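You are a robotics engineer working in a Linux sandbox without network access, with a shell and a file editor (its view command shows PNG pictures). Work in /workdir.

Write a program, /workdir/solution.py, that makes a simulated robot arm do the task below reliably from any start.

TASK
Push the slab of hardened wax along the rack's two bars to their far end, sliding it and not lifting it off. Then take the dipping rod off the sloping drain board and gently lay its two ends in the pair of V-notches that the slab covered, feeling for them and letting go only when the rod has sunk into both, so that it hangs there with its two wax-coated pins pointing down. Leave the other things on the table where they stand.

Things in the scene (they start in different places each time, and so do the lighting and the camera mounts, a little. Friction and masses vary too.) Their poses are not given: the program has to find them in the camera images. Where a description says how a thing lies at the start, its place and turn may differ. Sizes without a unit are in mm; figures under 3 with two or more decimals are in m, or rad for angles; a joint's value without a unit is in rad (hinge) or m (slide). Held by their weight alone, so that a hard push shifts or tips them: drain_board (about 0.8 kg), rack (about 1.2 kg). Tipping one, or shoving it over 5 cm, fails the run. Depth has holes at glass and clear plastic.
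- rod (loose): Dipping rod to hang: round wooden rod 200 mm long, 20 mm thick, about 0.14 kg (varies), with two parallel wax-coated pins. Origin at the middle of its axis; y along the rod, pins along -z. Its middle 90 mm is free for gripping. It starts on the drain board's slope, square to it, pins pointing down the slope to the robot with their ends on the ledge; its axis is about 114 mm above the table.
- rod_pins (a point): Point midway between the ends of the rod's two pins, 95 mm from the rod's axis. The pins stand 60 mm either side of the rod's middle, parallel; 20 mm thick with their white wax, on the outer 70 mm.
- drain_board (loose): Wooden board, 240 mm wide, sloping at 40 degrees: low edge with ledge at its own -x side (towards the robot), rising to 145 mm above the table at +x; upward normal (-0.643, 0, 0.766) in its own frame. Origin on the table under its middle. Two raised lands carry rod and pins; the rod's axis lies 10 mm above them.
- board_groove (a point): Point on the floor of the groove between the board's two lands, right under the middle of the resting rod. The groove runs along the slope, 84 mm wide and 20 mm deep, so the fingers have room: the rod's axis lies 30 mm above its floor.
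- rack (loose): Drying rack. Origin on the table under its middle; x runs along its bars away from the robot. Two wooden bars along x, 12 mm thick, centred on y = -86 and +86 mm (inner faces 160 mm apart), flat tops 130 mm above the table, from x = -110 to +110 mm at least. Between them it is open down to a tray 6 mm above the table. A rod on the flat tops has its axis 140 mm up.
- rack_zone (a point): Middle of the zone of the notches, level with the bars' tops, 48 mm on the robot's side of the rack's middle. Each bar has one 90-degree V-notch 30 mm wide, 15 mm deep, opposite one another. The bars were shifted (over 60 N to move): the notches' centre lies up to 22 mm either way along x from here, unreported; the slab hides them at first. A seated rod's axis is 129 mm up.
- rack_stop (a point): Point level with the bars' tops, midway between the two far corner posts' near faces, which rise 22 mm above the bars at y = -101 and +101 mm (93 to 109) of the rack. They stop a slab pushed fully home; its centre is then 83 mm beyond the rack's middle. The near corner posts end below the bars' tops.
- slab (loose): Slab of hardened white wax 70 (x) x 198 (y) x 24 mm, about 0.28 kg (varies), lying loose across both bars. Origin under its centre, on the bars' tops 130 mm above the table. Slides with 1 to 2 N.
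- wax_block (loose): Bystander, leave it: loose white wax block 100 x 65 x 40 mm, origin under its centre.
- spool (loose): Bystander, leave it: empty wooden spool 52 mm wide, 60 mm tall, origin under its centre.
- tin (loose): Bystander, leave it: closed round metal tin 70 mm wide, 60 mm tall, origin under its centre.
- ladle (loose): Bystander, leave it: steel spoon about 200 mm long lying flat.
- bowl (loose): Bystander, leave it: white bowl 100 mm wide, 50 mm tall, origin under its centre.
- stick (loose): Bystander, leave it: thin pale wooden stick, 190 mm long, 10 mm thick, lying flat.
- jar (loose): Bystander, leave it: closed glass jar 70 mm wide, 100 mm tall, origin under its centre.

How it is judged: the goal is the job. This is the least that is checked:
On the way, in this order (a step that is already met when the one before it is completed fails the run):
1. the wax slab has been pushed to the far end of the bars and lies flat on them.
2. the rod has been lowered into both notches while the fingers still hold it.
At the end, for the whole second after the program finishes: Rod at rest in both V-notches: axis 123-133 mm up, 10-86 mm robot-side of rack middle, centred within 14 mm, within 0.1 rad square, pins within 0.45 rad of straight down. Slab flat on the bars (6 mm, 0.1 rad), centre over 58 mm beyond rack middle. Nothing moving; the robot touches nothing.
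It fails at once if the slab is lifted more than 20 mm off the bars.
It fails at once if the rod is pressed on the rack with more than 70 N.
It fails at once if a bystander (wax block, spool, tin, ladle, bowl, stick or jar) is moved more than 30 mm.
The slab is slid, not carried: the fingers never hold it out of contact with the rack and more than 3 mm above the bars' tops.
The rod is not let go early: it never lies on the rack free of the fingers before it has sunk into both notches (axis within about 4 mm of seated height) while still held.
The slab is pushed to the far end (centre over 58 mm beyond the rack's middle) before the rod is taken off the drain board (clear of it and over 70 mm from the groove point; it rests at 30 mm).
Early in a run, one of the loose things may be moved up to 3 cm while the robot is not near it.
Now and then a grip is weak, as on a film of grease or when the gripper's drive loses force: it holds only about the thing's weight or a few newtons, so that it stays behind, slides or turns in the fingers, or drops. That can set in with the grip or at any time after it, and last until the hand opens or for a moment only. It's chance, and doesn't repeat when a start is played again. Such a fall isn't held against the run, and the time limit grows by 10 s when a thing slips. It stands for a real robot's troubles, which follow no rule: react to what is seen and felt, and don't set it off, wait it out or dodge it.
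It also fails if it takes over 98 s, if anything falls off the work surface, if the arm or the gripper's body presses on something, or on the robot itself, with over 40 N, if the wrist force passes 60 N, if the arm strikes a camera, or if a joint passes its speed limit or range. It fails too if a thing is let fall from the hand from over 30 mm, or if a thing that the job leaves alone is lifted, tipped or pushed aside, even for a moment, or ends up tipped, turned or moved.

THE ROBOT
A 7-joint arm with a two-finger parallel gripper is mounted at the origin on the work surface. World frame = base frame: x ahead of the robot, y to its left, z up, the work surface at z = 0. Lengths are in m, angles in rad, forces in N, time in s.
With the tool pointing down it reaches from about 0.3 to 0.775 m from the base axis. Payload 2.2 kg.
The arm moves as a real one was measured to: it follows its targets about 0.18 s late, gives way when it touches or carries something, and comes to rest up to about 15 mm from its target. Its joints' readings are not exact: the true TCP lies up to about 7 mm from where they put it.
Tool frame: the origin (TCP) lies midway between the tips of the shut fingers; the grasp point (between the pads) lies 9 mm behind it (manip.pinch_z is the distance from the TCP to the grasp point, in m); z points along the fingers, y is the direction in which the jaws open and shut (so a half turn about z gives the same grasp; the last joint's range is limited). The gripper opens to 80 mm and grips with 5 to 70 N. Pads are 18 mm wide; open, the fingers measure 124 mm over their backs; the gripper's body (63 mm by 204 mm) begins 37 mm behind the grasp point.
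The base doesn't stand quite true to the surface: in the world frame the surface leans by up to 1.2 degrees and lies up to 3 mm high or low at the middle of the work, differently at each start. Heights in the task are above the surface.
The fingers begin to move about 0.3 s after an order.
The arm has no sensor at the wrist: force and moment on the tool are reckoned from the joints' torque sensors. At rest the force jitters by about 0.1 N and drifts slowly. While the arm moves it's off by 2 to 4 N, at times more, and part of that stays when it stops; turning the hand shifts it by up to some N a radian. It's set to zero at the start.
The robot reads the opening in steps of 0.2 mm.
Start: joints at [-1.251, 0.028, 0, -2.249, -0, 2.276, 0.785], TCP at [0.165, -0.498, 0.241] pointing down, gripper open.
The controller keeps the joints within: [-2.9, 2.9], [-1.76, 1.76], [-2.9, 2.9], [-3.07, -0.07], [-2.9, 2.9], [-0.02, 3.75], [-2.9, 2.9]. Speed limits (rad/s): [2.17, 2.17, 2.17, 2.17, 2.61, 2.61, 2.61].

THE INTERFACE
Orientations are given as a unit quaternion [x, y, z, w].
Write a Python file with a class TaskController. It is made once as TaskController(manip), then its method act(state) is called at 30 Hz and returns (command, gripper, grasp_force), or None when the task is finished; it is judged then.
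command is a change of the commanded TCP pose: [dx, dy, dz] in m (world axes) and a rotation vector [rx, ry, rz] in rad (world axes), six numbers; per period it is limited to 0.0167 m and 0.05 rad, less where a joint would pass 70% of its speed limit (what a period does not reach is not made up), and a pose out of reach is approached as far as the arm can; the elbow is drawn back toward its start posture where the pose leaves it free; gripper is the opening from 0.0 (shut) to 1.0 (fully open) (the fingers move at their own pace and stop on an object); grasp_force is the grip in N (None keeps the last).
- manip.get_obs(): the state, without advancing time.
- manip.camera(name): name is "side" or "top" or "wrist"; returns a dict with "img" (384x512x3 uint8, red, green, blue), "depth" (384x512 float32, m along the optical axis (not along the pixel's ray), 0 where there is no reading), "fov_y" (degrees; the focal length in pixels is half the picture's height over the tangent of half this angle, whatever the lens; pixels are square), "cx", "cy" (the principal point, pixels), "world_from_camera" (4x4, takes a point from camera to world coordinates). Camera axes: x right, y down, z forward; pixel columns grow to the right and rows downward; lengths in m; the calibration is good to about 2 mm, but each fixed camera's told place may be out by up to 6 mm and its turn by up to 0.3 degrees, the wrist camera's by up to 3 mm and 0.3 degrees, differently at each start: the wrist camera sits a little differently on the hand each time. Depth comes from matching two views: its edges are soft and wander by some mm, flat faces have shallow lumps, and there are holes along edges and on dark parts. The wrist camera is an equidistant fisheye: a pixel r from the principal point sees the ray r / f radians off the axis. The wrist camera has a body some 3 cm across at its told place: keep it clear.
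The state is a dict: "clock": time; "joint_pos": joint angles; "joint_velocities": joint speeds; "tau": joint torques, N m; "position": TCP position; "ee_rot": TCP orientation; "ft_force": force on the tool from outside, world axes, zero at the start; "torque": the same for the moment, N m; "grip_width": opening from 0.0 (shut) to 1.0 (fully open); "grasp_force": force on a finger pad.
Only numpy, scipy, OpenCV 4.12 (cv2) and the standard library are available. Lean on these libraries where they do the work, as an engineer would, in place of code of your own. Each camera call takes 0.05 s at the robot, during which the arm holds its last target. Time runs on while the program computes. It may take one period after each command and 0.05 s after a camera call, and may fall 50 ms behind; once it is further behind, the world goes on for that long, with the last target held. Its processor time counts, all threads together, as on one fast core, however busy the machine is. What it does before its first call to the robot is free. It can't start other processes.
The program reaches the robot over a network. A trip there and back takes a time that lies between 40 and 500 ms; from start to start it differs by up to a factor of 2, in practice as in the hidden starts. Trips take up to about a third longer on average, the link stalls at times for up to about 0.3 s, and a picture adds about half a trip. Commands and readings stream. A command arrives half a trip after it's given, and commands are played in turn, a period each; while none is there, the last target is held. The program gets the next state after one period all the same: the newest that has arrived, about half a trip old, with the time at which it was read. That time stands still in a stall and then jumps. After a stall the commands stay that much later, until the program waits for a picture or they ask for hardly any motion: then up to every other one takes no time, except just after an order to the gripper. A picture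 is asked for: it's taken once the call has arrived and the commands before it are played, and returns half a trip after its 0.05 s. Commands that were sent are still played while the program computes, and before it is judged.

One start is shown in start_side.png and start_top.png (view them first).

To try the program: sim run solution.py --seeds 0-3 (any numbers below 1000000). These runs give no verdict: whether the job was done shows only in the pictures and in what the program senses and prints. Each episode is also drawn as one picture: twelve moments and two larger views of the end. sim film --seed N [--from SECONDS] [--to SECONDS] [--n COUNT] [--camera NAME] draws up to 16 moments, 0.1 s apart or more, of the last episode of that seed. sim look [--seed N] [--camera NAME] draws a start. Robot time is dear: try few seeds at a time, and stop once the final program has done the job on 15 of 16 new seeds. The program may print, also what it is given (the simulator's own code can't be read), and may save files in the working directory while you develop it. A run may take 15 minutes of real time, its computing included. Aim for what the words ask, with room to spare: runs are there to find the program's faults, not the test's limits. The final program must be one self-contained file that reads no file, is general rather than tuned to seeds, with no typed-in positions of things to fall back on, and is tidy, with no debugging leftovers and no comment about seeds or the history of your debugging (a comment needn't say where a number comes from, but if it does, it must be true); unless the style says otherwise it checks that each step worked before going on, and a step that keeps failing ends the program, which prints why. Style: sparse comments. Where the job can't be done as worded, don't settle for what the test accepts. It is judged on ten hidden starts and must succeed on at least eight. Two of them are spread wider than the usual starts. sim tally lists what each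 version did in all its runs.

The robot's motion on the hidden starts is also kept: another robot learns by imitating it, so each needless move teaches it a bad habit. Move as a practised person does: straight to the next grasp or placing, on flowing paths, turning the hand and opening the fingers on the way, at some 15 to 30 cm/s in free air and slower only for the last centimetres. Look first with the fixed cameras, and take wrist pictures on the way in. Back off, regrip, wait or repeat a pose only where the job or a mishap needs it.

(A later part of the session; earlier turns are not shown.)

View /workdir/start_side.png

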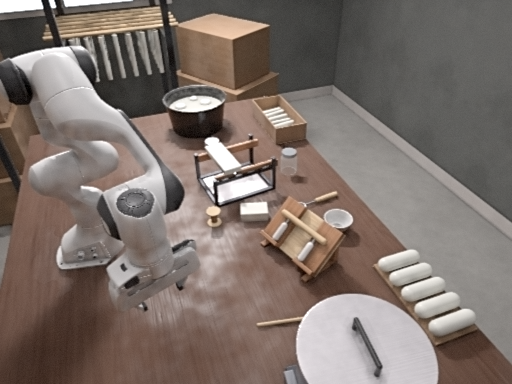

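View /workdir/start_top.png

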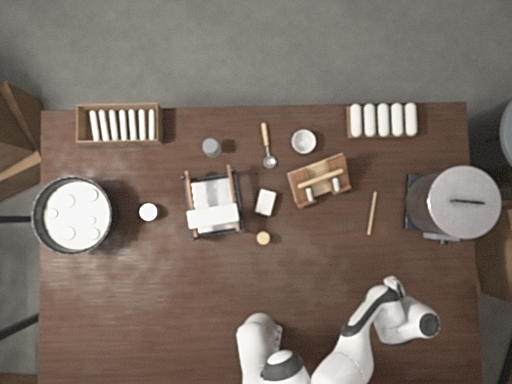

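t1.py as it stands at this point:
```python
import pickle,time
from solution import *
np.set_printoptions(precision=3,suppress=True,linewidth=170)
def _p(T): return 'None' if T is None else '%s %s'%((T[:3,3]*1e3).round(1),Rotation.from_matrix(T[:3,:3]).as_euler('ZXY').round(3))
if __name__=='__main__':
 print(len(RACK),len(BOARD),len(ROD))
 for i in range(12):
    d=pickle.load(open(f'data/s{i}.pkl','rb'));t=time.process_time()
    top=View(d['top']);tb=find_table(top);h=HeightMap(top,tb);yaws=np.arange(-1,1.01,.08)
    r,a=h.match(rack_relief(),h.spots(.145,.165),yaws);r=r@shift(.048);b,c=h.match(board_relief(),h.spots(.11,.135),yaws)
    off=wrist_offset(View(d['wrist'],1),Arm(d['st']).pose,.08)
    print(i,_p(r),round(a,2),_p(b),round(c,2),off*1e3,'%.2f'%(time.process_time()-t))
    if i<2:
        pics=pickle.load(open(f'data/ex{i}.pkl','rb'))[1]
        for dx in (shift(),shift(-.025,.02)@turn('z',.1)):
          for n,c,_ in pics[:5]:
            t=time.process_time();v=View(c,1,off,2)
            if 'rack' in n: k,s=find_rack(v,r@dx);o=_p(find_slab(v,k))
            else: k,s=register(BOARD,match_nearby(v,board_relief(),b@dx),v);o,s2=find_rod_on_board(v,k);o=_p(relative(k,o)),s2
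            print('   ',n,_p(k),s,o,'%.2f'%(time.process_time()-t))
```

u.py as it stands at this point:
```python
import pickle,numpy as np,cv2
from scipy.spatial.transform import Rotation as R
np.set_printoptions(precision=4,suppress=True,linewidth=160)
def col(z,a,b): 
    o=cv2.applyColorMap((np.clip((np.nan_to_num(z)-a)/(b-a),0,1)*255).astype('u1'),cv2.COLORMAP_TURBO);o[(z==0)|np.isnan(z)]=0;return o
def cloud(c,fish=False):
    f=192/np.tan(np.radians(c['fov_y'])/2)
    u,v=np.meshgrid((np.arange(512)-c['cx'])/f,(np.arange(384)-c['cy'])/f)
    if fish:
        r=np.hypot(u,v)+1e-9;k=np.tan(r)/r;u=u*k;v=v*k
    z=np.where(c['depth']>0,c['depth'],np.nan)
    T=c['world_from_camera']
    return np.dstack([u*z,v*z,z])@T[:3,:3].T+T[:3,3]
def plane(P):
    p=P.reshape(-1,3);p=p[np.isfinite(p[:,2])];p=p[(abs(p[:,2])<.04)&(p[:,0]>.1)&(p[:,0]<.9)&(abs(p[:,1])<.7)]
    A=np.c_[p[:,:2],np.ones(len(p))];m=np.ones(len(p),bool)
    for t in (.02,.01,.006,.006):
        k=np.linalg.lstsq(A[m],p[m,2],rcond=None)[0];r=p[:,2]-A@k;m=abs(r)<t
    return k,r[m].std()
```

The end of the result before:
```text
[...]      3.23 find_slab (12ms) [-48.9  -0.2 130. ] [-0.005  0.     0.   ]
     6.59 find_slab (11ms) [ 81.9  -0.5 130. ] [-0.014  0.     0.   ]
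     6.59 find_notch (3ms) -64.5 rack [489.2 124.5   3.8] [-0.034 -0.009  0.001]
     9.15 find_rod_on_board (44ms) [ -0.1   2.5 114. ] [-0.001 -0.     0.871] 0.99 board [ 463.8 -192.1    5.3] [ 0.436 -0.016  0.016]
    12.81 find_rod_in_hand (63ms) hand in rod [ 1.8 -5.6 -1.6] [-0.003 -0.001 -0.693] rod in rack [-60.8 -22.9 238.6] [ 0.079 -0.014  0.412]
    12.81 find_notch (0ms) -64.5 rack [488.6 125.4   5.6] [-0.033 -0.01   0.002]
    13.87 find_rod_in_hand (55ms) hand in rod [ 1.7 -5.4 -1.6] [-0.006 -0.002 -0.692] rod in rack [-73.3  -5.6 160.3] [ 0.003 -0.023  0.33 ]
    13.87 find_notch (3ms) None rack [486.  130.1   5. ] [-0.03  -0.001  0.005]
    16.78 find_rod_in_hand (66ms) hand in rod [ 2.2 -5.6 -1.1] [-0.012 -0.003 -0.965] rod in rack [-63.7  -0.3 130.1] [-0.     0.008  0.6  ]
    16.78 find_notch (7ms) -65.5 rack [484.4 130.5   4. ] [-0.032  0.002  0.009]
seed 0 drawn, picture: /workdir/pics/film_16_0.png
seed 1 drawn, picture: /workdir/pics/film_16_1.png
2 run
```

```bash
cd /workdir; cat > lg.py <<'E'
import sys
from t1 import *
from t1 import _p
log,pics=pickle.load(open(f'data/r{sys.argv[1]}.pkl','rb'));a,b,n=map(float,sys.argv[2:5])
np.set_printoptions(formatter={'float':lambda x:'%6.1f'%x},linewidth=220)
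for i,(st,tg,trim,err,q,op,rack) in enumerate(log):
    if a<=st['clock']<=b and i%int(n)==0:
        P=Arm(st).pose;Rr=rack[:3,:3]
        print('%5.2f'%st['clock'],'tg',local(rack,tg[:3,3])*1e3,'p',local(rack,P[:3,3])*1e3,'e',err*1e3,'F',st['ft_force']@Rr,'T10',st['torque']@Rr*10,'w%.1f g%.0f'%(st['grip_width']*80,st['grasp_force']),*([' '.join('%.2f'%x for x in st['joint_pos']),'|',' '.join('%.2f'%x for x in q),trim*1e3] if len(sys.argv)>5 else []))
E
cat > pv.py <<'E'
import sys
from u import *
log,pics=pickle.load(open(f'data/r{sys.argv[1]}.pkl','rb'))
ims=[cv2.putText(c['img'][...,::-1].copy(),'%.1f'%st['clock'],(5,25),0,.8,(0,255,255),2) for n,c,st,_ in pics[int(sys.argv[2]) if len(sys.argv)>2 else 2:]][:12]
while len(ims)%3: ims.append(ims[0]*0)
cv2.imwrite('a.png',np.vstack([np.hstack(ims[i:i+3]) for i in range(0,len(ims),3)]))
E
python3 lg.py 1 3 19 4; python3 pv.py 1; python3 lg.py 0 3 11 5
```

View /workdir/a.png

View /workdir/pics/film_16_1.png

```text
 3.07 tg [-106.8  -11.9  225.3] p [-121.9  -57.5  230.0] e [  11.8   -3.2   -3.8   28.0   15.8  -23.9] F [   1.2    7.4    0.9] T10 [   2.3   -0.9    6.0] w80.0 g0
 3.20 tg [-106.4   -2.2  225.1] p [-120.3  -33.4  229.9] e [  11.9   -3.1   -4.2   19.2   18.1  -18.2] F [   2.7    6.5    1.2] T10 [   2.0   -1.6    5.4] w80.0 g0
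 3.49 tg [-109.9    4.8  214.1] p [-124.3    8.1  222.4] e [  10.1   -2.1   -1.7   -1.0    9.4   -2.2] F [   3.6    7.7   -1.3] T10 [   3.1   -0.2    6.4] w80.0 g0
 3.62 tg [-106.6   -0.0  194.6] p [-122.3   10.0  221.0] e [   8.1   -3.8   -0.3   -1.6    7.6   -6.0] F [   3.8    8.0   -1.5] T10 [   3.1    0.3    7.0] w80.0 g0
 3.76 tg [-106.6   -0.0  168.9] p [-116.7    5.7  217.1] e [   4.4    0.6    1.1    4.1   13.8   -4.6] F [   1.1   10.2   -1.8] T10 [   3.7    1.8    8.4] w80.0 g0
 3.89 tg [-106.4   -0.0  147.3] p [-108.8    1.2  204.8] e [   0.1    1.4    1.6    2.7   13.7   -0.3] F [   2.0    7.5    4.2] T10 [   1.4   -3.1    6.6] w80.0 g0
 4.03 tg [-102.2   -0.0  138.0] p [-103.9   -0.1  182.4] e [  -3.1    0.8   -2.3   -0.9    6.7    2.3] F [   0.3    6.7   -0.1] T10 [   2.1   -0.1    5.6] w80.0 g0
 4.16 tg [ -93.3   -0.0  138.0] p [-102.4    0.3  158.1] e [  -4.1    0.1    0.3   -3.9   -3.7    2.3] F [   2.0    7.5   -0.2] T10 [   2.2   -1.1    6.5] w80.0 g0
 4.29 tg [ -80.6   -0.0  138.0] p [-101.6    0.2  141.8] e [   0.9   -0.2   -0.0   -6.3  -12.3    2.2] F [   0.9    9.1    0.2] T10 [   2.7   -1.3    7.4] w80.0 g0
 4.42 tg [ -65.2   -0.0  138.0] p [ -97.7   -0.8  137.0] e [   1.0    0.8    3.1   -5.0  -12.5    1.8] F [   0.1    5.5   -1.5] T10 [   2.1    0.9    4.6] w80.0 g0
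 4.56 tg [ -48.1   -0.0  138.0] p [ -87.7   -0.8  139.0] e [  -1.3    0.9   -0.1   -2.9   -3.3    0.4] F [   1.0    8.3   -1.6] T10 [   2.8    1.8    7.0] w80.0 g0
 4.69 tg [ -30.1   -0.0  138.0] p [ -73.4   -0.3  141.6] e [   1.2    0.2   -3.4   -3.2    9.1   -0.7] F [   0.7    7.6   -0.5] T10 [   2.4    1.1    6.5] w80.0 g0
 4.83 tg [ -12.4   -0.0  138.0] p [ -56.9    0.1  142.9] e [   0.8   -0.2   -4.8   -4.9   16.3   -0.9] F [   1.2    7.8    1.0] T10 [   2.0   -0.2    6.6] w80.0 g0
 4.96 tg [   4.0    0.0  138.0] p [ -39.6    0.3  142.8] e [   0.8   -0.3   -4.8   -6.4   16.2   -0.5] F [   1.5    6.0   -1.1] T10 [   1.8    1.8    5.4] w80.0 g0
 5.09 tg [  18.2    0.0  138.0] p [ -21.9    0.4  142.5] e [   0.7   -0.4   -4.5   -7.5   13.5    0.5] F [   1.0    7.6    1.8] T10 [   2.0    0.4    6.6] w80.0 g0
 5.22 tg [  29.2   -0.0  138.0] p [  -5.0    0.6  142.2] e [   0.6   -0.7   -4.2   -8.3   10.3    2.9] F [   1.7    8.7    1.1] T10 [   2.6    0.9    7.6] w80.0 g0
 5.36 tg [  36.0    0.0  138.0] p [   9.8    1.0  141.5] e [   0.8   -1.1   -3.5   -8.4    6.7    5.8] F [   1.1    6.0    1.1] T10 [   1.8    0.9    5.2] w80.0 g0
 5.49 tg [  37.7    0.0  138.0] p [  21.7    1.5  140.2] e [   1.3   -1.5   -2.2   -7.9    2.9    8.5] F [   0.9    7.2    0.8] T10 [   2.3    1.1    6.1] w80.0 g0
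 5.62 tg [  37.7    0.0  138.0] p [  29.8    1.9  138.5] e [   0.0   -1.9   -0.5   -6.9   -0.5   10.6] F [  -1.2    6.8    1.3] T10 [   2.0    1.1    5.2] w80.0 g0
 5.76 tg [  37.7    0.0  138.0] p [  33.6    2.2  136.9] e [  -0.6   -2.2    1.1   -5.5   -3.3   11.6] F [   1.1    6.3    2.4] T10 [   1.5   -0.3    5.3] w80.0 g0
 5.89 tg [  37.7    0.0  138.0] p [  34.5    2.3  136.0] e [  -0.4   -2.3    2.0   -3.3   -4.6   11.2] F [   0.1    6.3    1.6] T10 [   1.7    0.9    5.2] w80.0 g0
 6.03 tg [  37.4    0.0  138.8] p [  34.7    2.3  135.9] e [   1.9   -2.3    2.1   -1.0   -4.4   10.6] F [  -0.4    6.6    1.3] T10 [   2.2    0.7    5.1] w80.0 g0
 6.16 tg [  30.4    0.0  154.7] p [  34.8    2.2  135.9] e [   2.5   -2.2    2.2    1.1   -3.9   10.1] F [  -0.5    7.2    0.9] T10 [   2.8    0.8    5.3] w80.0 g0
 6.29 tg [  18.4   -0.0  182.2] p [  35.0    2.1  136.1] e [   2.5   -2.1    1.9    3.1   -3.9    9.8] F [  -1.3    7.7   -0.5] T10 [   2.8    0.8    5.7] w80.0 g0
 6.42 tg [   6.5    0.0  209.4] p [  34.2    1.6  142.3] e [   1.5   -1.6    0.3    8.1   -6.3    8.7] F [   2.3    8.8   -2.5] T10 [   3.3   -0.0    7.4] w80.0 g0
 6.56 tg [  -0.1   -0.0  224.5] p [  31.5    0.9  164.5] e [  -5.6   -0.7    0.6   19.4   -5.2    5.5] F [   3.9    9.8   -2.6] T10 [   3.7   -0.0    8.8] w80.0 g0
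 6.85 tg [  -0.6   -2.8  227.3] p [  18.1    2.2  225.0] e [ -15.2   -1.6   -5.6   28.2    8.7    3.5] F [   1.9    9.1    0.0] T10 [   3.5    1.0    7.6] w80.0 g0
 6.98 tg [  -1.0  -11.0  227.7] p [  13.7    1.3  228.8] e [ -12.7   -0.9   -5.1   28.7    9.4    0.7] F [   4.7    8.3    1.4] T10 [   2.9   -1.7    7.5] w80.0 g0
 7.12 tg [  -1.6  -23.7  228.2] p [  10.0   -2.4  224.5] e [  -7.8    2.7   -3.4   25.7   -2.8  -20.6] F [   1.4    8.1    0.8] T10 [   3.0   -1.1    6.3] w80.0 g0
 7.25 tg [  -2.3  -40.4  228.5] p [   7.3  -10.3  220.3] e [  -8.1    0.5    7.1   22.7   -9.3    1.3] F [   0.6    8.7   -0.8] T10 [   3.4    0.1    6.7] w71.5 g0
 7.38 tg [  -3.2  -59.1  228.3] p [   5.3  -22.1  218.6] e [  -6.7    0.6    9.4   17.1  -10.7    4.4] F [   2.0    7.3   -0.5] T10 [   2.8   -0.6    5.7] w58.7 g0
 7.52 tg [  -4.0  -78.2  227.7] p [   3.6  -37.4  219.2] e [  -5.8    0.5    9.1   13.1   -6.7    6.4] F [   1.0    9.4    1.8] T10 [   3.3   -2.3    7.4] w45.3 g0
 7.65 tg [  -4.9  -97.6  226.5] p [   1.6  -56.4  221.1] e [  -4.5    1.7    7.1   11.6   -4.0    7.9] F [   1.8    8.1   -0.2] T10 [   2.7   -0.9    6.4] w33.7 g0
 7.78 tg [  -5.8 -117.3  224.7] p [  -0.5  -76.8  222.8] e [  -3.2    3.3    4.9   11.2   -2.1    8.3] F [   1.2    9.2    0.2] T10 [   2.9   -1.1    7.1] w32.0 g0
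 7.92 tg [  -6.7 -137.3  222.4] p [  -2.5  -96.8  223.2] e [  -2.1    4.0    3.3   10.5   -1.1    8.0] F [  -0.4    9.1   -0.0] T10 [   2.7   -0.5    7.1] w32.0 g0
 8.05 tg [  -7.6 -157.7  219.4] p [  -4.4 -116.0  222.3] e [  -1.0    3.6    2.6    7.0   -0.7    8.2] F [  -1.8   11.1    0.1] T10 [   3.3   -0.6    8.4] w32.0 g0
 8.18 tg [  -8.5 -178.3  215.8] p [  -6.7 -134.9  221.2] e [   0.4    2.5    1.5    0.6    0.9    9.6] F [  -0.9   10.1    0.6] T10 [   3.2   -1.4    7.0] w32.0 g0
 8.32 tg [  -9.4 -199.2  211.5] p [  -9.4 -153.5  220.3] e [   2.1    0.8   -0.3   -8.7    4.4   12.2] F [  -0.0   10.5   -0.2] T10 [   2.7   -1.3    5.9] w32.0 g0
 8.45 tg [ -10.4 -220.3  206.6] p [ -12.2 -172.4  219.3] e [   3.9   -0.9   -2.7  -17.6    9.6   14.6] F [  -1.7   11.9   -0.2] T10 [   2.9   -0.8    6.8] w32.0 g0
 8.58 tg [ -11.3 -241.2  201.1] p [ -15.1 -192.6  216.3] e [   5.8   -1.7   -3.8  -19.3   13.6   14.2] F [  -2.9   11.4    0.1] T10 [   2.7   -0.9    6.4] w32.0 g0
 8.72 tg [ -12.1 -259.6  195.7] p [ -19.0 -213.0  210.7] e [   8.7   -2.4   -3.1  -18.9   11.8   12.8] F [  -4.2   12.2   -0.1] T10 [   2.9   -0.7    6.4] w32.0 g0
 8.85 tg [ -12.8 -274.5  191.1] p [ -23.5 -232.9  204.2] e [  12.3   -3.3   -1.8  -19.0    4.9   12.3] F [  -4.2   12.0    1.8] T10 [   4.7   -1.0    4.9] w32.0 g0
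 8.98 tg [ -13.3 -285.2  187.5] p [ -25.5 -251.1  198.6] e [  13.5   -3.8   -1.4  -19.0    1.1   11.8] F [  -4.4   11.1   -0.1] T10 [   2.7   -1.0    3.9] w32.0 g0
 9.12 tg [ -13.5 -291.0  185.5] p [ -25.4 -266.2  193.7] e [  12.9   -0.6   -0.2  -20.2   -1.6  -13.8] F [  -6.4    8.5    1.4] T10 [   3.4   -0.6    4.8] w32.0 g0
 9.41 tg [  -9.5 -301.0  179.1] p [ -22.6 -283.9  186.6] e [   9.3   -1.7    0.8  -18.8   -2.8  -10.4] F [  -6.3    9.7   -0.4] T10 [   2.1   -1.0    3.6] w32.0 g0
 9.54 tg [  -8.4 -309.8  160.6] p [ -20.9 -285.8  185.9] e [   7.4   -2.2    0.7  -15.9   -1.3   -9.2] F [  -6.5   11.1    1.4] T10 [   4.4   -0.4    3.2] w32.0 g0
 9.68 tg [ -12.0 -311.9  138.1] p [ -16.3 -292.4  182.8] e [   3.7   -0.5    1.6   -3.6    8.8    3.6] F [  -4.8   10.8    1.1] T10 [   3.6   -0.9    2.0] w32.0 g0
 9.81 tg [ -14.6 -313.4  121.8] p [ -13.2 -301.0  169.3] e [   3.9   -3.1    2.6   -6.0    8.8    6.6] F [  -7.1    9.3    2.3] T10 [   4.3    0.0    4.1] w32.0 g0
 9.94 tg [ -15.8 -314.0  114.9] p [ -12.5 -306.6  147.7] e [   1.3   -3.2    0.4   -6.8    2.2    7.4] F [  -6.4    8.2    0.1] T10 [   3.1   -0.5    3.7] w32.0 g0
10.07 tg [ -16.8 -314.5  108.7] p [ -13.0 -309.5  127.5] e [  -0.9   -3.0    0.1   -6.3   -5.9    5.7] F [  -4.8    8.8    0.9] T10 [   4.6   -0.8    2.1] w32.0 g0
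10.21 tg [ -17.2 -314.8  105.8] p [ -13.7 -311.2  115.9] e [  -2.0   -2.5    0.1   -4.9  -10.1    3.4] F [  -4.1    8.3   -1.2] T10 [   2.6   -1.4    1.8] w32.0 g0
10.34 tg [ -17.2 -314.8  105.8] p [ -13.6 -312.9  110.8] e [  -2.8   -1.3    0.2   -2.7   -9.3    1.8] F [  -5.6    9.3    0.9] T10 [   4.5   -0.6    2.7] w32.0 g0
10.47 tg [ -17.2 -314.8  105.8] p [ -13.4 -314.5  109.1] e [  -3.2    0.2    0.7   -0.5   -7.2    1.1] F [  -4.7   10.7    1.7] T10 [   5.7   -0.6    1.7] w32.0 g0
10.61 tg [ -17.2 -314.8  105.8] p [ -13.2 -315.8  109.1] e [  -3.4    1.5    0.6    1.4   -4.9    0.9] F [  -4.3   10.7    0.2] T10 [   4.1   -1.0    1.3] w32.0 g0
10.74 tg [ -17.2 -314.8  105.8] p [ -12.9 -316.6  109.2] e [  -4.0    2.0   -2.2    2.2   -3.3    0.5] F [  -4.6    9.9    0.6] T10 [   4.3   -0.9    1.7] w26.7 g0
10.88 tg [ -17.5 -314.9  107.9] p [ -13.0 -317.0  109.2] e [  -4.3    2.2   -2.8    2.7   -2.7   -0.2] F [  -5.0   11.4    3.6] T10 [   4.6    2.9    0.7] w18.9 g45
11.01 tg [ -19.2 -315.6  123.0] p [ -13.0 -317.0  109.2] e [  -4.5    2.2   -0.2    2.6   -2.8   -0.9] F [  -5.4   11.5    4.8] T10 [   4.6    4.1    0.2] w18.9 g45
11.14 tg [ -22.0 -316.8  148.4] p [ -12.8 -317.0  109.4] e [  -4.7    2.2   -0.4    2.4   -2.1   -1.1] F [  -4.7   10.9   -1.4] T10 [   4.2    0.0    1.0] w18.9 g45
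11.28 tg [ -25.5 -318.3  179.1] p [ -12.4 -317.7  114.1] e [  -5.7    2.7    0.1    3.2    1.3    0.1] F [  -6.0    8.3   -3.6] T10 [   3.4   -1.9    3.2] w18.9 g45
11.41 tg [ -29.5 -313.5  210.6] p [ -13.8 -318.7  132.0] e [  -6.3    2.8    0.2    3.3    1.1    3.6] F [  -6.3    9.4   -2.2] T10 [   4.8   -1.4    3.4] w18.9 g45
11.54 tg [ -34.0 -297.5  238.0] p [ -16.8 -319.5  162.3] e [  -6.2    2.4   -4.2    2.6    3.8    5.9] F [  -6.7   11.1   -3.5] T10 [   3.2   -1.5    3.4] w18.9 g45
11.68 tg [ -38.3 -272.2  255.8] p [ -20.2 -317.0  197.8] e [  -7.4    2.5   -2.4    5.7    7.8    2.8] F [  -6.0    8.9   -4.0] T10 [   1.4   -1.4    3.0] w18.9 g45
11.81 tg [ -41.5 -239.6  259.6] p [ -21.8 -307.2  231.1] e [  -9.9    4.2   -7.4   11.5    9.2  -18.0] F [  -6.2    6.7   -0.9] T10 [   2.1   -0.6    4.0] w18.9 g45
11.94 tg [ -44.8 -202.4  259.0] p [ -24.3 -285.4  253.2] e [ -11.8    3.2   -8.3   10.2   12.4  -25.4] F [  -5.6    6.5    0.3] T10 [   2.2   -0.2    3.8] w18.9 g45
12.07 tg [ -48.3 -163.0  257.2] p [ -29.2 -252.2  260.7] e [ -10.6   -1.5   -5.8    5.1    2.6  -27.7] F [  -5.1    8.7   -0.6] T10 [   2.7    0.7    3.2] w18.9 g45
12.21 tg [ -51.8 -123.6  254.2] p [ -33.0 -212.2  258.6] e [ -10.9    2.1   -0.8    6.5  -18.0  -42.9] F [  -4.8    8.8   -0.5] T10 [   3.2    1.2    3.5] w18.9 g45
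12.34 tg [ -55.1  -86.4  250.2] p [ -37.1 -170.2  253.8] e [ -10.4   -1.7    3.2    6.8  -21.8  -44.8] F [  -5.4    9.5   -1.9] T10 [   2.4    2.3    4.7] w18.9 g45
12.47 tg [ -58.0  -53.6  245.7] p [ -42.1 -128.9  249.5] e [  -9.0   -4.2    5.1    8.2  -22.3  -44.7] F [  -5.3   10.3   -2.0] T10 [   2.2    3.4    5.2] w18.9 g45
12.61 tg [ -60.3  -27.4  241.6] p [ -47.8  -90.4  245.4] e [  -6.6   -5.7    5.5   10.2  -20.6  -43.3] F [  -6.3   10.5   -1.0] T10 [   3.0    4.6    6.6] w18.9 g45
12.74 tg [ -61.8  -10.1  238.6] p [ -53.7  -56.8  241.1] e [  -4.0    1.3    4.6   13.7  -31.0  -50.8] F [  -6.6   10.4   -1.3] T10 [   2.5    5.6    7.2] w18.9 g45
13.03 tg [ -62.4   -5.0  233.4] p [ -63.4  -11.3  231.4] e [   2.1   -1.2    5.6   -5.5  -27.2  -28.8] F [  -6.1   10.1   -1.0] T10 [   3.1    6.9    7.4] w18.9 g45
13.17 tg [ -63.3   -5.5  222.9] p [ -64.6   -7.8  230.3] e [   2.1    1.1    1.1  -10.4  -29.6  -21.9] F [  -6.4    8.9   -1.9] T10 [   0.8    7.0    7.6] w18.9 g45
13.30 tg [ -63.3   -5.6  205.3] p [ -64.8   -6.8  229.6] e [   2.1    0.4   -0.3  -11.6  -19.6  -10.1] F [  -5.4   10.9   -0.9] T10 [   1.6    6.4    7.8] w18.9 g45
13.43 tg [ -63.3   -5.6  185.5] p [ -67.0   -6.9  224.8] e [   4.0    0.7   -1.1   -5.0   -5.7   -3.1] F [  -4.9   11.5    0.3] T10 [   2.6    6.5    7.5] w18.9 g45
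13.57 tg [ -63.3   -5.6  166.9] p [ -69.1   -8.1  212.1] e [   6.0    2.1    0.4    7.3    7.6    1.2] F [  -5.8    9.7   -2.0] T10 [   0.9    7.7    7.5] w18.9 g45
13.70 tg [ -63.3   -5.6  153.3] p [ -70.0   -9.6  193.1] e [   6.8    3.8    1.3   19.6   13.9    2.3] F [  -6.0   11.0   -3.4] T10 [   0.8    8.4    8.1] w18.9 g45
13.83 tg [ -63.3   -5.6  147.9] p [ -70.1  -10.6  173.0] e [   7.0    4.8   -1.1   27.5   14.2    0.7] F [  -6.1   11.8   -2.5] T10 [   2.3    7.6    9.1] w18.9 g45
14.12 tg [ -61.6   -8.0  146.1] p [ -71.6  -14.8  145.9] e [  10.5    6.1    2.1   13.4    3.3    3.1] F [  -5.7   11.0   -2.5] T10 [   2.3    8.1    7.9] w18.9 g45
14.25 tg [ -62.6   -6.6  141.7] p [ -69.7  -14.4  144.6] e [   8.1    6.5    0.9    8.9    3.2    7.9] F [  -5.2   10.5   -1.5] T10 [   2.0    7.4    7.6] w18.9 g45
14.38 tg [ -63.3   -5.6  138.2] p [ -67.9  -11.7  144.8] e [   6.0    4.1   -0.3    8.3    8.2    6.2] F [  -7.9   10.0   -3.4] T10 [   0.5    8.4    9.5] w18.9 g45
14.52 tg [ -63.4   -5.4  137.9] p [ -67.3   -8.0  142.8] e [   4.9    1.0   -0.2    8.1   10.9    2.1] F [  -6.9   10.6   -2.8] T10 [   0.9    8.1    8.8] w18.9 g45
14.65 tg [ -63.4   -5.4  137.9] p [ -66.7   -4.8  139.6] e [   3.4   -1.0   -0.8    4.6    9.2    0.8] F [  -6.2   11.8   -2.0] T10 [   2.4    7.9    8.6] w18.9 g45
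14.78 tg [ -63.4   -5.4  137.9] p [ -64.2   -5.5  137.8] e [   0.8   -0.0    0.2   -2.3    4.8    6.1] F [  -6.0   10.2   -2.3] T10 [   1.1    7.7    8.2] w18.9 g45
14.92 tg [ -63.4   -5.4  137.3] p [ -62.2   -5.8  137.2] e [  -1.2    0.4    0.5   -7.6    2.8   10.4] F [  -7.5   12.5   -2.0] T10 [   1.7    7.6   10.1] w18.9 g45
15.05 tg [ -63.4   -5.4  136.0] p [ -61.4   -5.5  137.0] e [  -1.9    0.1    0.1  -10.0    2.0   11.1] F [  -7.3   10.8   -2.4] T10 [   1.0    7.7    9.2] w18.9 g45
15.18 tg [ -63.4   -5.4  134.3] p [ -61.4   -5.1  136.7] e [  -2.0   -0.3    0.1  -10.8    1.3    9.8] F [  -6.9    9.7   -1.8] T10 [   1.4    7.5    8.6] w18.9 g45
15.32 tg [ -63.4   -5.4  132.1] p [ -61.6   -5.2  136.0] e [  -1.8   -0.2   -0.1   -9.0    1.1    5.3] F [  -6.2   10.4   -3.4] T10 [   0.2    8.0    8.3] w18.9 g45
15.45 tg [ -63.4   -5.4  129.8] p [ -61.8   -5.5  134.5] e [  -1.6    0.1    0.0   -7.4    1.0    3.3] F [  -5.3    9.8   -2.0] T10 [   1.1    7.4    7.4] w18.9 g45
15.58 tg [ -63.4   -5.4  127.4] p [ -62.1   -5.7  132.5] e [  -1.3    0.3    0.0   -6.3    0.5    2.6] F [  -6.3    9.5   -3.3] T10 [   0.1    8.1    7.9] w18.9 g45
15.72 tg [ -63.4   -5.4  125.1] p [ -62.2   -5.9  130.2] e [  -1.2    0.5    0.1   -5.5   -0.2    2.4] F [  -6.7   10.2   -2.7] T10 [   0.7    8.0    8.6] w18.9 g45
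15.85 tg [ -63.4   -5.4  123.0] p [ -62.2   -6.0  128.1] e [  -1.1    0.6   -0.1   -4.9   -0.2    2.5] F [ -13.2    9.9    5.4] T10 [  -1.4   13.4    8.8] w18.9 g45
15.98 tg [ -63.4   -5.4  121.4] p [ -62.3   -6.0  128.1] e [  -1.0    0.5   -0.1   -3.1    4.7    2.8] F [ -11.4   10.0    1.8] T10 [  -0.2   10.8    9.7] w18.9 g45
16.12 tg [ -63.4   -5.4  120.3] p [ -62.4   -6.0  128.0] e [  -1.0    0.6   -0.6   -1.8    8.8    3.2] F [ -11.7    9.0    3.7] T10 [   0.1   10.7    9.1] w18.9 g45
16.25 tg [ -63.4   -5.4  119.9] p [ -62.5   -6.0  128.0] e [  -0.9    0.6   -2.8   -1.6   12.1    3.5] F [ -12.6    8.9    5.1] T10 [   0.0   11.0    9.4] w18.9 g45
16.38 tg [ -63.4   -5.4  119.9] p [ -62.5   -6.0  127.9] e [  -0.9    0.6   -4.8   -1.8   14.2    3.8] F [ -12.5    8.6    5.4] T10 [  -0.4   11.2    9.2] w18.9 g45
16.52 tg [ -63.4   -5.4  119.9] p [ -62.6   -6.0  127.9] e [  -0.9    0.5   -6.3   -2.2   15.0    4.1] F [ -13.0    8.6    5.8] T10 [  -0.7   11.7    9.3] w18.9 g45
16.65 tg [ -63.4   -5.4  119.9] p [ -62.5   -6.0  127.9] e [  -0.9    0.5   -7.4   -2.2   15.1    4.0] F [ -14.3    8.4    7.3] T10 [  -1.4   13.3    8.9] w18.9 g45
16.78 tg [ -62.3   -5.6  120.7] p [ -61.4   -6.1  128.7] e [  -0.9    0.5   -7.9   -2.3   15.4    3.9] F [ -13.9    8.2    6.5] T10 [  -1.1   12.6    8.9] w18.9 g45
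17.07 tg [ -62.9   -5.6  121.9] p [ -61.3   -6.1  128.6] e [  -1.3    0.5   -7.4   -2.8   16.2    2.8] F [ -14.0    8.1    6.9] T10 [  -1.3   12.4    8.9] w18.9 g45
17.21 tg [ -63.8   -5.6  123.7] p [ -61.3   -6.1  128.6] e [  -1.9    0.5   -6.0   -3.5   17.6    0.8] F [ -14.2    8.5    7.3] T10 [  -1.5   12.2    9.1] w18.9 g45
17.34 tg [ -64.4   -5.6  124.8] p [ -61.4   -6.0  128.6] e [  -2.6    0.4   -4.6   -4.4   18.8   -1.1] F [  -8.7    9.3   -1.7] T10 [  -0.2    8.4    9.3] w20.1 g0
17.48 tg [ -64.4   -5.6  124.8] p [ -61.8   -5.0  127.0] e [  -2.4   -0.6   -2.5   -9.9   14.2    7.3] F [  -6.2   10.6    0.3] T10 [   1.9    6.4    8.3] w31.3 g0
17.61 tg [ -64.4   -5.6  124.8] p [ -61.9   -3.7  126.9] e [  -2.5   -1.8   -2.1  -14.3   12.7   14.3] F [  -6.1   10.7   -0.3] T10 [   1.6    6.5    8.3] w43.2 g0
17.74 tg [ -64.6   -5.6  125.4] p [ -61.8   -3.3  126.9] e [  -2.7   -2.2   -2.0  -15.6   12.5   16.4] F [  -6.3   11.4   -1.1] T10 [   1.0    6.8    8.9] w44.9 g0
17.88 tg [ -68.5   -5.5  136.1] p [ -61.8   -3.4  126.9] e [  -2.9   -2.2   -1.5  -15.8   12.5   17.7] F [  -6.1   11.6   -0.5] T10 [   1.5    6.6    8.8] w45.1 g0
18.01 tg [ -74.1   -5.3  151.7] p [ -61.0   -2.8  127.4] e [  -4.1   -2.7   -0.9  -19.0   10.9   21.6] F [  -7.5   11.1   -1.0] T10 [   0.8    7.2    9.4] w45.1 g0
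18.14 tg [ -81.9   -5.0  173.1] p [ -56.6    0.3  131.4] e [  -9.1   -5.6   -3.3  -30.4    5.8   26.6] F [  -4.4    8.4   -0.7] T10 [   1.1    6.0    6.6] w45.1 g0
18.27 tg [ -88.8   -4.8  191.9] p [ -54.1    3.2  142.5] e [ -15.5   -8.2   -4.1  -34.1    2.3   30.4] F [  -4.6   11.6   -2.1] T10 [   0.5    6.3    8.1] w45.1 g0
18.41 tg [ -91.7   -4.7  200.0] p [ -57.2    4.9  161.6] e [ -18.2   -9.6   -7.4  -27.4    1.9   31.3] F [  -4.8   10.4   -2.3] T10 [  -0.0    6.5    7.7] w45.1 g0
18.54 tg [ -91.7   -4.7  200.0] p [ -63.8    5.8  183.6] e [ -20.3  -10.2   -5.4  -19.4    7.2   28.8] F [  -5.1   10.7   -1.3] T10 [   0.1    6.5    7.7] w45.1 g0
18.68 tg [ -91.7   -4.7  200.0] p [ -70.5    5.3  198.1] e [ -18.7   -9.5   -5.8  -15.1   14.8   25.7] F [  -3.9   10.1   -0.1] T10 [   0.9    6.2    6.3] w45.1 g0
18.81 tg [ -91.7   -4.7  200.0] p [ -74.7    3.7  201.4] e [ -15.7   -7.9   -5.7  -13.9   17.2   23.7] F [  -4.5   10.6   -1.8] T10 [  -0.1    6.9    7.0] w45.1 g0
18.94 tg [ -91.7   -4.7  200.0] p [ -76.4    2.3  199.8] e [ -14.3   -6.6   -3.1  -12.7   13.4   23.5] F [  -4.7    8.3   -0.9] T10 [   0.8    6.5    6.4] w45.1 g0
 3.11 tg [ -48.4   -0.0  138.0] p [ -90.8    5.7  139.9] e [   0.5   -5.7   -0.2   -8.6   15.4  -19.7] F [ -10.1   -3.3   -2.2] T10 [  -6.8   17.9    4.5] w80.0 g0
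 3.27 tg [ -26.0   -0.0  138.0] p [ -72.0    4.4  143.4] e [   0.3   -4.4   -5.1    0.6   22.7  -25.7] F [ -12.2   -2.6    0.2] T10 [  -4.0   21.4    5.3] w80.0 g0
 3.44 tg [  -4.3   -0.0  138.0] p [ -50.9    3.9  144.4] e [  -0.8   -4.0   -6.3    2.6   21.2  -24.3] F [ -12.9   -3.3   -1.2] T10 [  -5.8   23.0    5.6] w80.0 g0
 3.60 tg [  14.8   -0.0  138.0] p [ -29.9    3.0  144.2] e [  -0.2   -3.0   -6.1    1.3   17.7  -19.6] F [ -12.2   -4.6   -1.9] T10 [  -8.9   21.8    5.0] w80.0 g0
 3.77 tg [  29.3   -0.0  138.0] p [  -7.8    1.8  143.5] e [  -0.8   -1.9   -5.5   -1.4   13.4  -13.7] F [ -11.6   -4.9    0.3] T10 [  -8.4   20.5    4.8] w80.0 g0
 3.94 tg [  37.0   -0.0  138.0] p [  10.0    1.0  141.8] e [   0.6   -1.0   -3.8   -4.2    8.9   -8.9] F [ -12.8   -2.5   -0.1] T10 [  -4.6   22.6    5.9] w80.0 g0
 4.11 tg [  37.7   -0.0  138.0] p [  23.0    0.2  139.6] e [  -0.0   -0.2   -1.6   -6.3    4.6   -4.9] F [ -10.9   -3.3    0.3] T10 [  -5.8   19.3    4.9] w80.0 g0
 4.28 tg [  37.7   -0.0  138.0] p [  29.5   -0.7  137.4] e [   0.3    0.7    0.6   -7.2    0.7   -1.7] F [  -9.8   -3.2   -0.3] T10 [  -5.9   17.5    4.5] w80.0 g0
 4.43 tg [  37.7   -0.0  138.0] p [  30.8   -1.3  136.0] e [   3.3    1.6    2.0   -6.6   -2.0    0.2] F [ -11.6   -2.6   -1.9] T10 [  -5.5   20.4    5.4] w80.0 g0
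 4.61 tg [  34.8   -0.0  144.6] p [  31.0   -1.4  135.9] e [   5.8    1.9    2.2   -4.5   -3.1    0.9] F [ -11.9   -3.4   -1.1] T10 [  -6.0   20.7    5.4] w80.0 g0
 4.78 tg [  21.6   -0.0  174.9] p [  31.5   -1.3  136.2] e [   5.9    1.9    1.8   -2.5   -3.6    1.3] F [ -11.6   -3.9   -2.2] T10 [  -7.2   20.2    5.0] w80.0 g0
 4.94 tg [   6.5   -0.0  209.4] p [  31.0   -2.5  142.5] e [   3.1    2.8    3.1   -0.9   -8.6    2.4] F [ -11.1   -1.7   -4.4] T10 [  -4.2   19.5    5.6] w80.0 g0
 5.11 tg [  -3.7   -0.1  225.4] p [  22.6   -7.1  172.1] e [  -3.0    6.2   -0.5    9.1  -13.3   10.2] F [ -11.2   -3.1   -2.9] T10 [  -5.9   19.4    5.1] w80.0 g0
 5.44 tg [  -0.8   14.1  226.7] p [   9.1   -9.2  227.6] e [ -12.0    7.6   -5.7   31.0   -8.4   22.8] F [ -10.0   -5.6    0.1] T10 [  -9.7   17.0    3.7] w80.0 g0
 5.61 tg [   5.3   44.4  228.4] p [   6.5   -3.8  224.5] e [  -8.5    2.5   -3.8   25.5  -15.8    5.0] F [ -11.2   -3.6   -0.4] T10 [  -5.7   19.2    4.6] w80.0 g0
 5.78 tg [  13.7   85.9  228.4] p [   8.4   15.7  219.5] e [  -8.5    1.2    7.0   15.1  -17.4    0.1] F [ -11.7   -4.7   -2.1] T10 [  -8.1   19.9    5.4] w71.5 g0
 5.94 tg [  23.2  133.3  225.4] p [  14.8   51.9  219.0] e [  -7.6    2.2    9.2    9.9  -12.4   14.7] F [ -10.2   -7.2   -1.9] T10 [ -13.0   16.9    5.6] w55.3 g0
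 6.11 tg [  33.0  181.5  218.8] p [  22.8   98.6  220.5] e [  -6.7   -2.4    6.9    7.8   -7.4   12.2] F [ -11.7   -6.5   -0.0] T10 [ -11.4   19.0    7.5] w38.8 g0
 6.28 tg [  41.8  225.4  209.8] p [  30.3  149.1  219.6] e [  -4.4   -6.0    4.0    9.3   -1.7    9.5] F [ -10.0   -6.5   -0.2] T10 [ -11.6   15.8    7.8] w32.3 g0
 6.44 tg [  48.7  259.8  200.7] p [  34.3  197.7  216.8] e [   2.0    1.4   -2.0   19.1   10.8   40.1] F [ -10.5   -8.6   -0.7] T10 [ -16.0   15.7    9.5] w32.0 g0
 6.61 tg [  52.7  279.6  194.7] p [  35.0  238.9  207.9] e [   9.4    0.3   -1.9   22.5   14.1   32.3] F [ -11.4   -9.7   -1.2] T10 [ -18.0   16.6   11.2] w32.0 g0
 6.94 tg [  50.5  281.6  181.2] p [  41.0  279.8  192.6] e [  11.0    1.0   -1.5   15.6    9.6   23.9] F [ -10.7  -10.7    0.7] T10 [ -18.3   15.9   12.3] w32.0 g0
 7.11 tg [  46.2  283.4  153.4] p [  42.3  280.5  189.6] e [   9.3    0.6   -0.9    8.8    5.0    8.3] F [ -11.6  -10.5    0.8] T10 [ -17.9   16.7   12.2] w32.0 g0
 7.28 tg [  42.8  285.5  129.1] p [  44.4  282.7  177.6] e [   5.6   -0.9    0.1   -2.4    1.0    5.0] F [  -8.7  -11.7    0.9] T10 [ -20.0   12.0   11.6] w32.0 g0
 7.44 tg [  41.3  286.4  119.2] p [  46.0  286.1  151.3] e [   0.4   -2.6    1.6  -14.5   -4.9    6.0] F [  -9.3  -12.6   -1.1] T10 [ -22.1   12.2   12.7] w32.0 g0
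 7.61 tg [  40.3  287.1  111.9] p [  45.0  288.3  126.3] e [  -2.4   -2.8    0.6  -21.2  -13.4    6.9] F [  -9.9  -10.6   -0.9] T10 [ -18.5   13.4   12.0] w32.0 g0
 7.78 tg [  40.0  287.2  110.1] p [  44.8  289.0  114.8] e [  -3.8   -2.6    0.6  -21.9  -14.3    7.2] F [  -8.7   -9.4   -0.7] T10 [ -16.9   11.4   10.6] w32.0 g0
 7.94 tg [  40.0  287.2  110.1] p [  44.3  289.3  110.8] e [  -3.9   -2.6    0.6  -19.4  -10.4    6.4] F [  -9.1  -11.4   -0.5] T10 [ -19.9   12.2   12.0] w32.0 g0
 8.11 tg [  40.0  287.2  110.1] p [  43.9  289.2  109.5] e [  -3.7   -2.3    0.7  -14.9   -6.5    3.1] F [  -8.4  -10.4    0.5] T10 [ -17.8   11.7   10.9] w32.0 g0
 8.28 tg [  40.0  287.2  110.1] p [  43.4  288.7  108.4] e [  -3.2   -1.8    1.7  -10.1   -4.1   -0.4] F [ -17.4   -8.5   12.4] T10 [  -7.5   35.8   11.9] w23.5 g5
 8.44 tg [  39.0  287.8  118.2] p [  42.9  289.4  108.8] e [  -2.6   -2.4    1.3   -7.6   -2.9   -3.2] F [ -10.8  -11.2    3.5] T10 [ -16.7   17.9   12.6] w18.9 g45
 8.61 tg [  35.7  289.6  145.6] p [  43.0  289.4  109.0] e [  -2.7   -2.5    1.2   -5.7   -2.2   -4.1] F [ -11.3  -11.6    0.9] T10 [ -18.1   17.8   12.5] w18.9 g45
 8.78 tg [  31.1  292.1  183.3] p [  43.8  289.4  114.9] e [  -4.2   -2.2    0.7   -3.2    2.7   -6.1] F [  -9.1  -11.5   -3.8] T10 [ -20.7   11.4   11.7] w18.9 g45
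```

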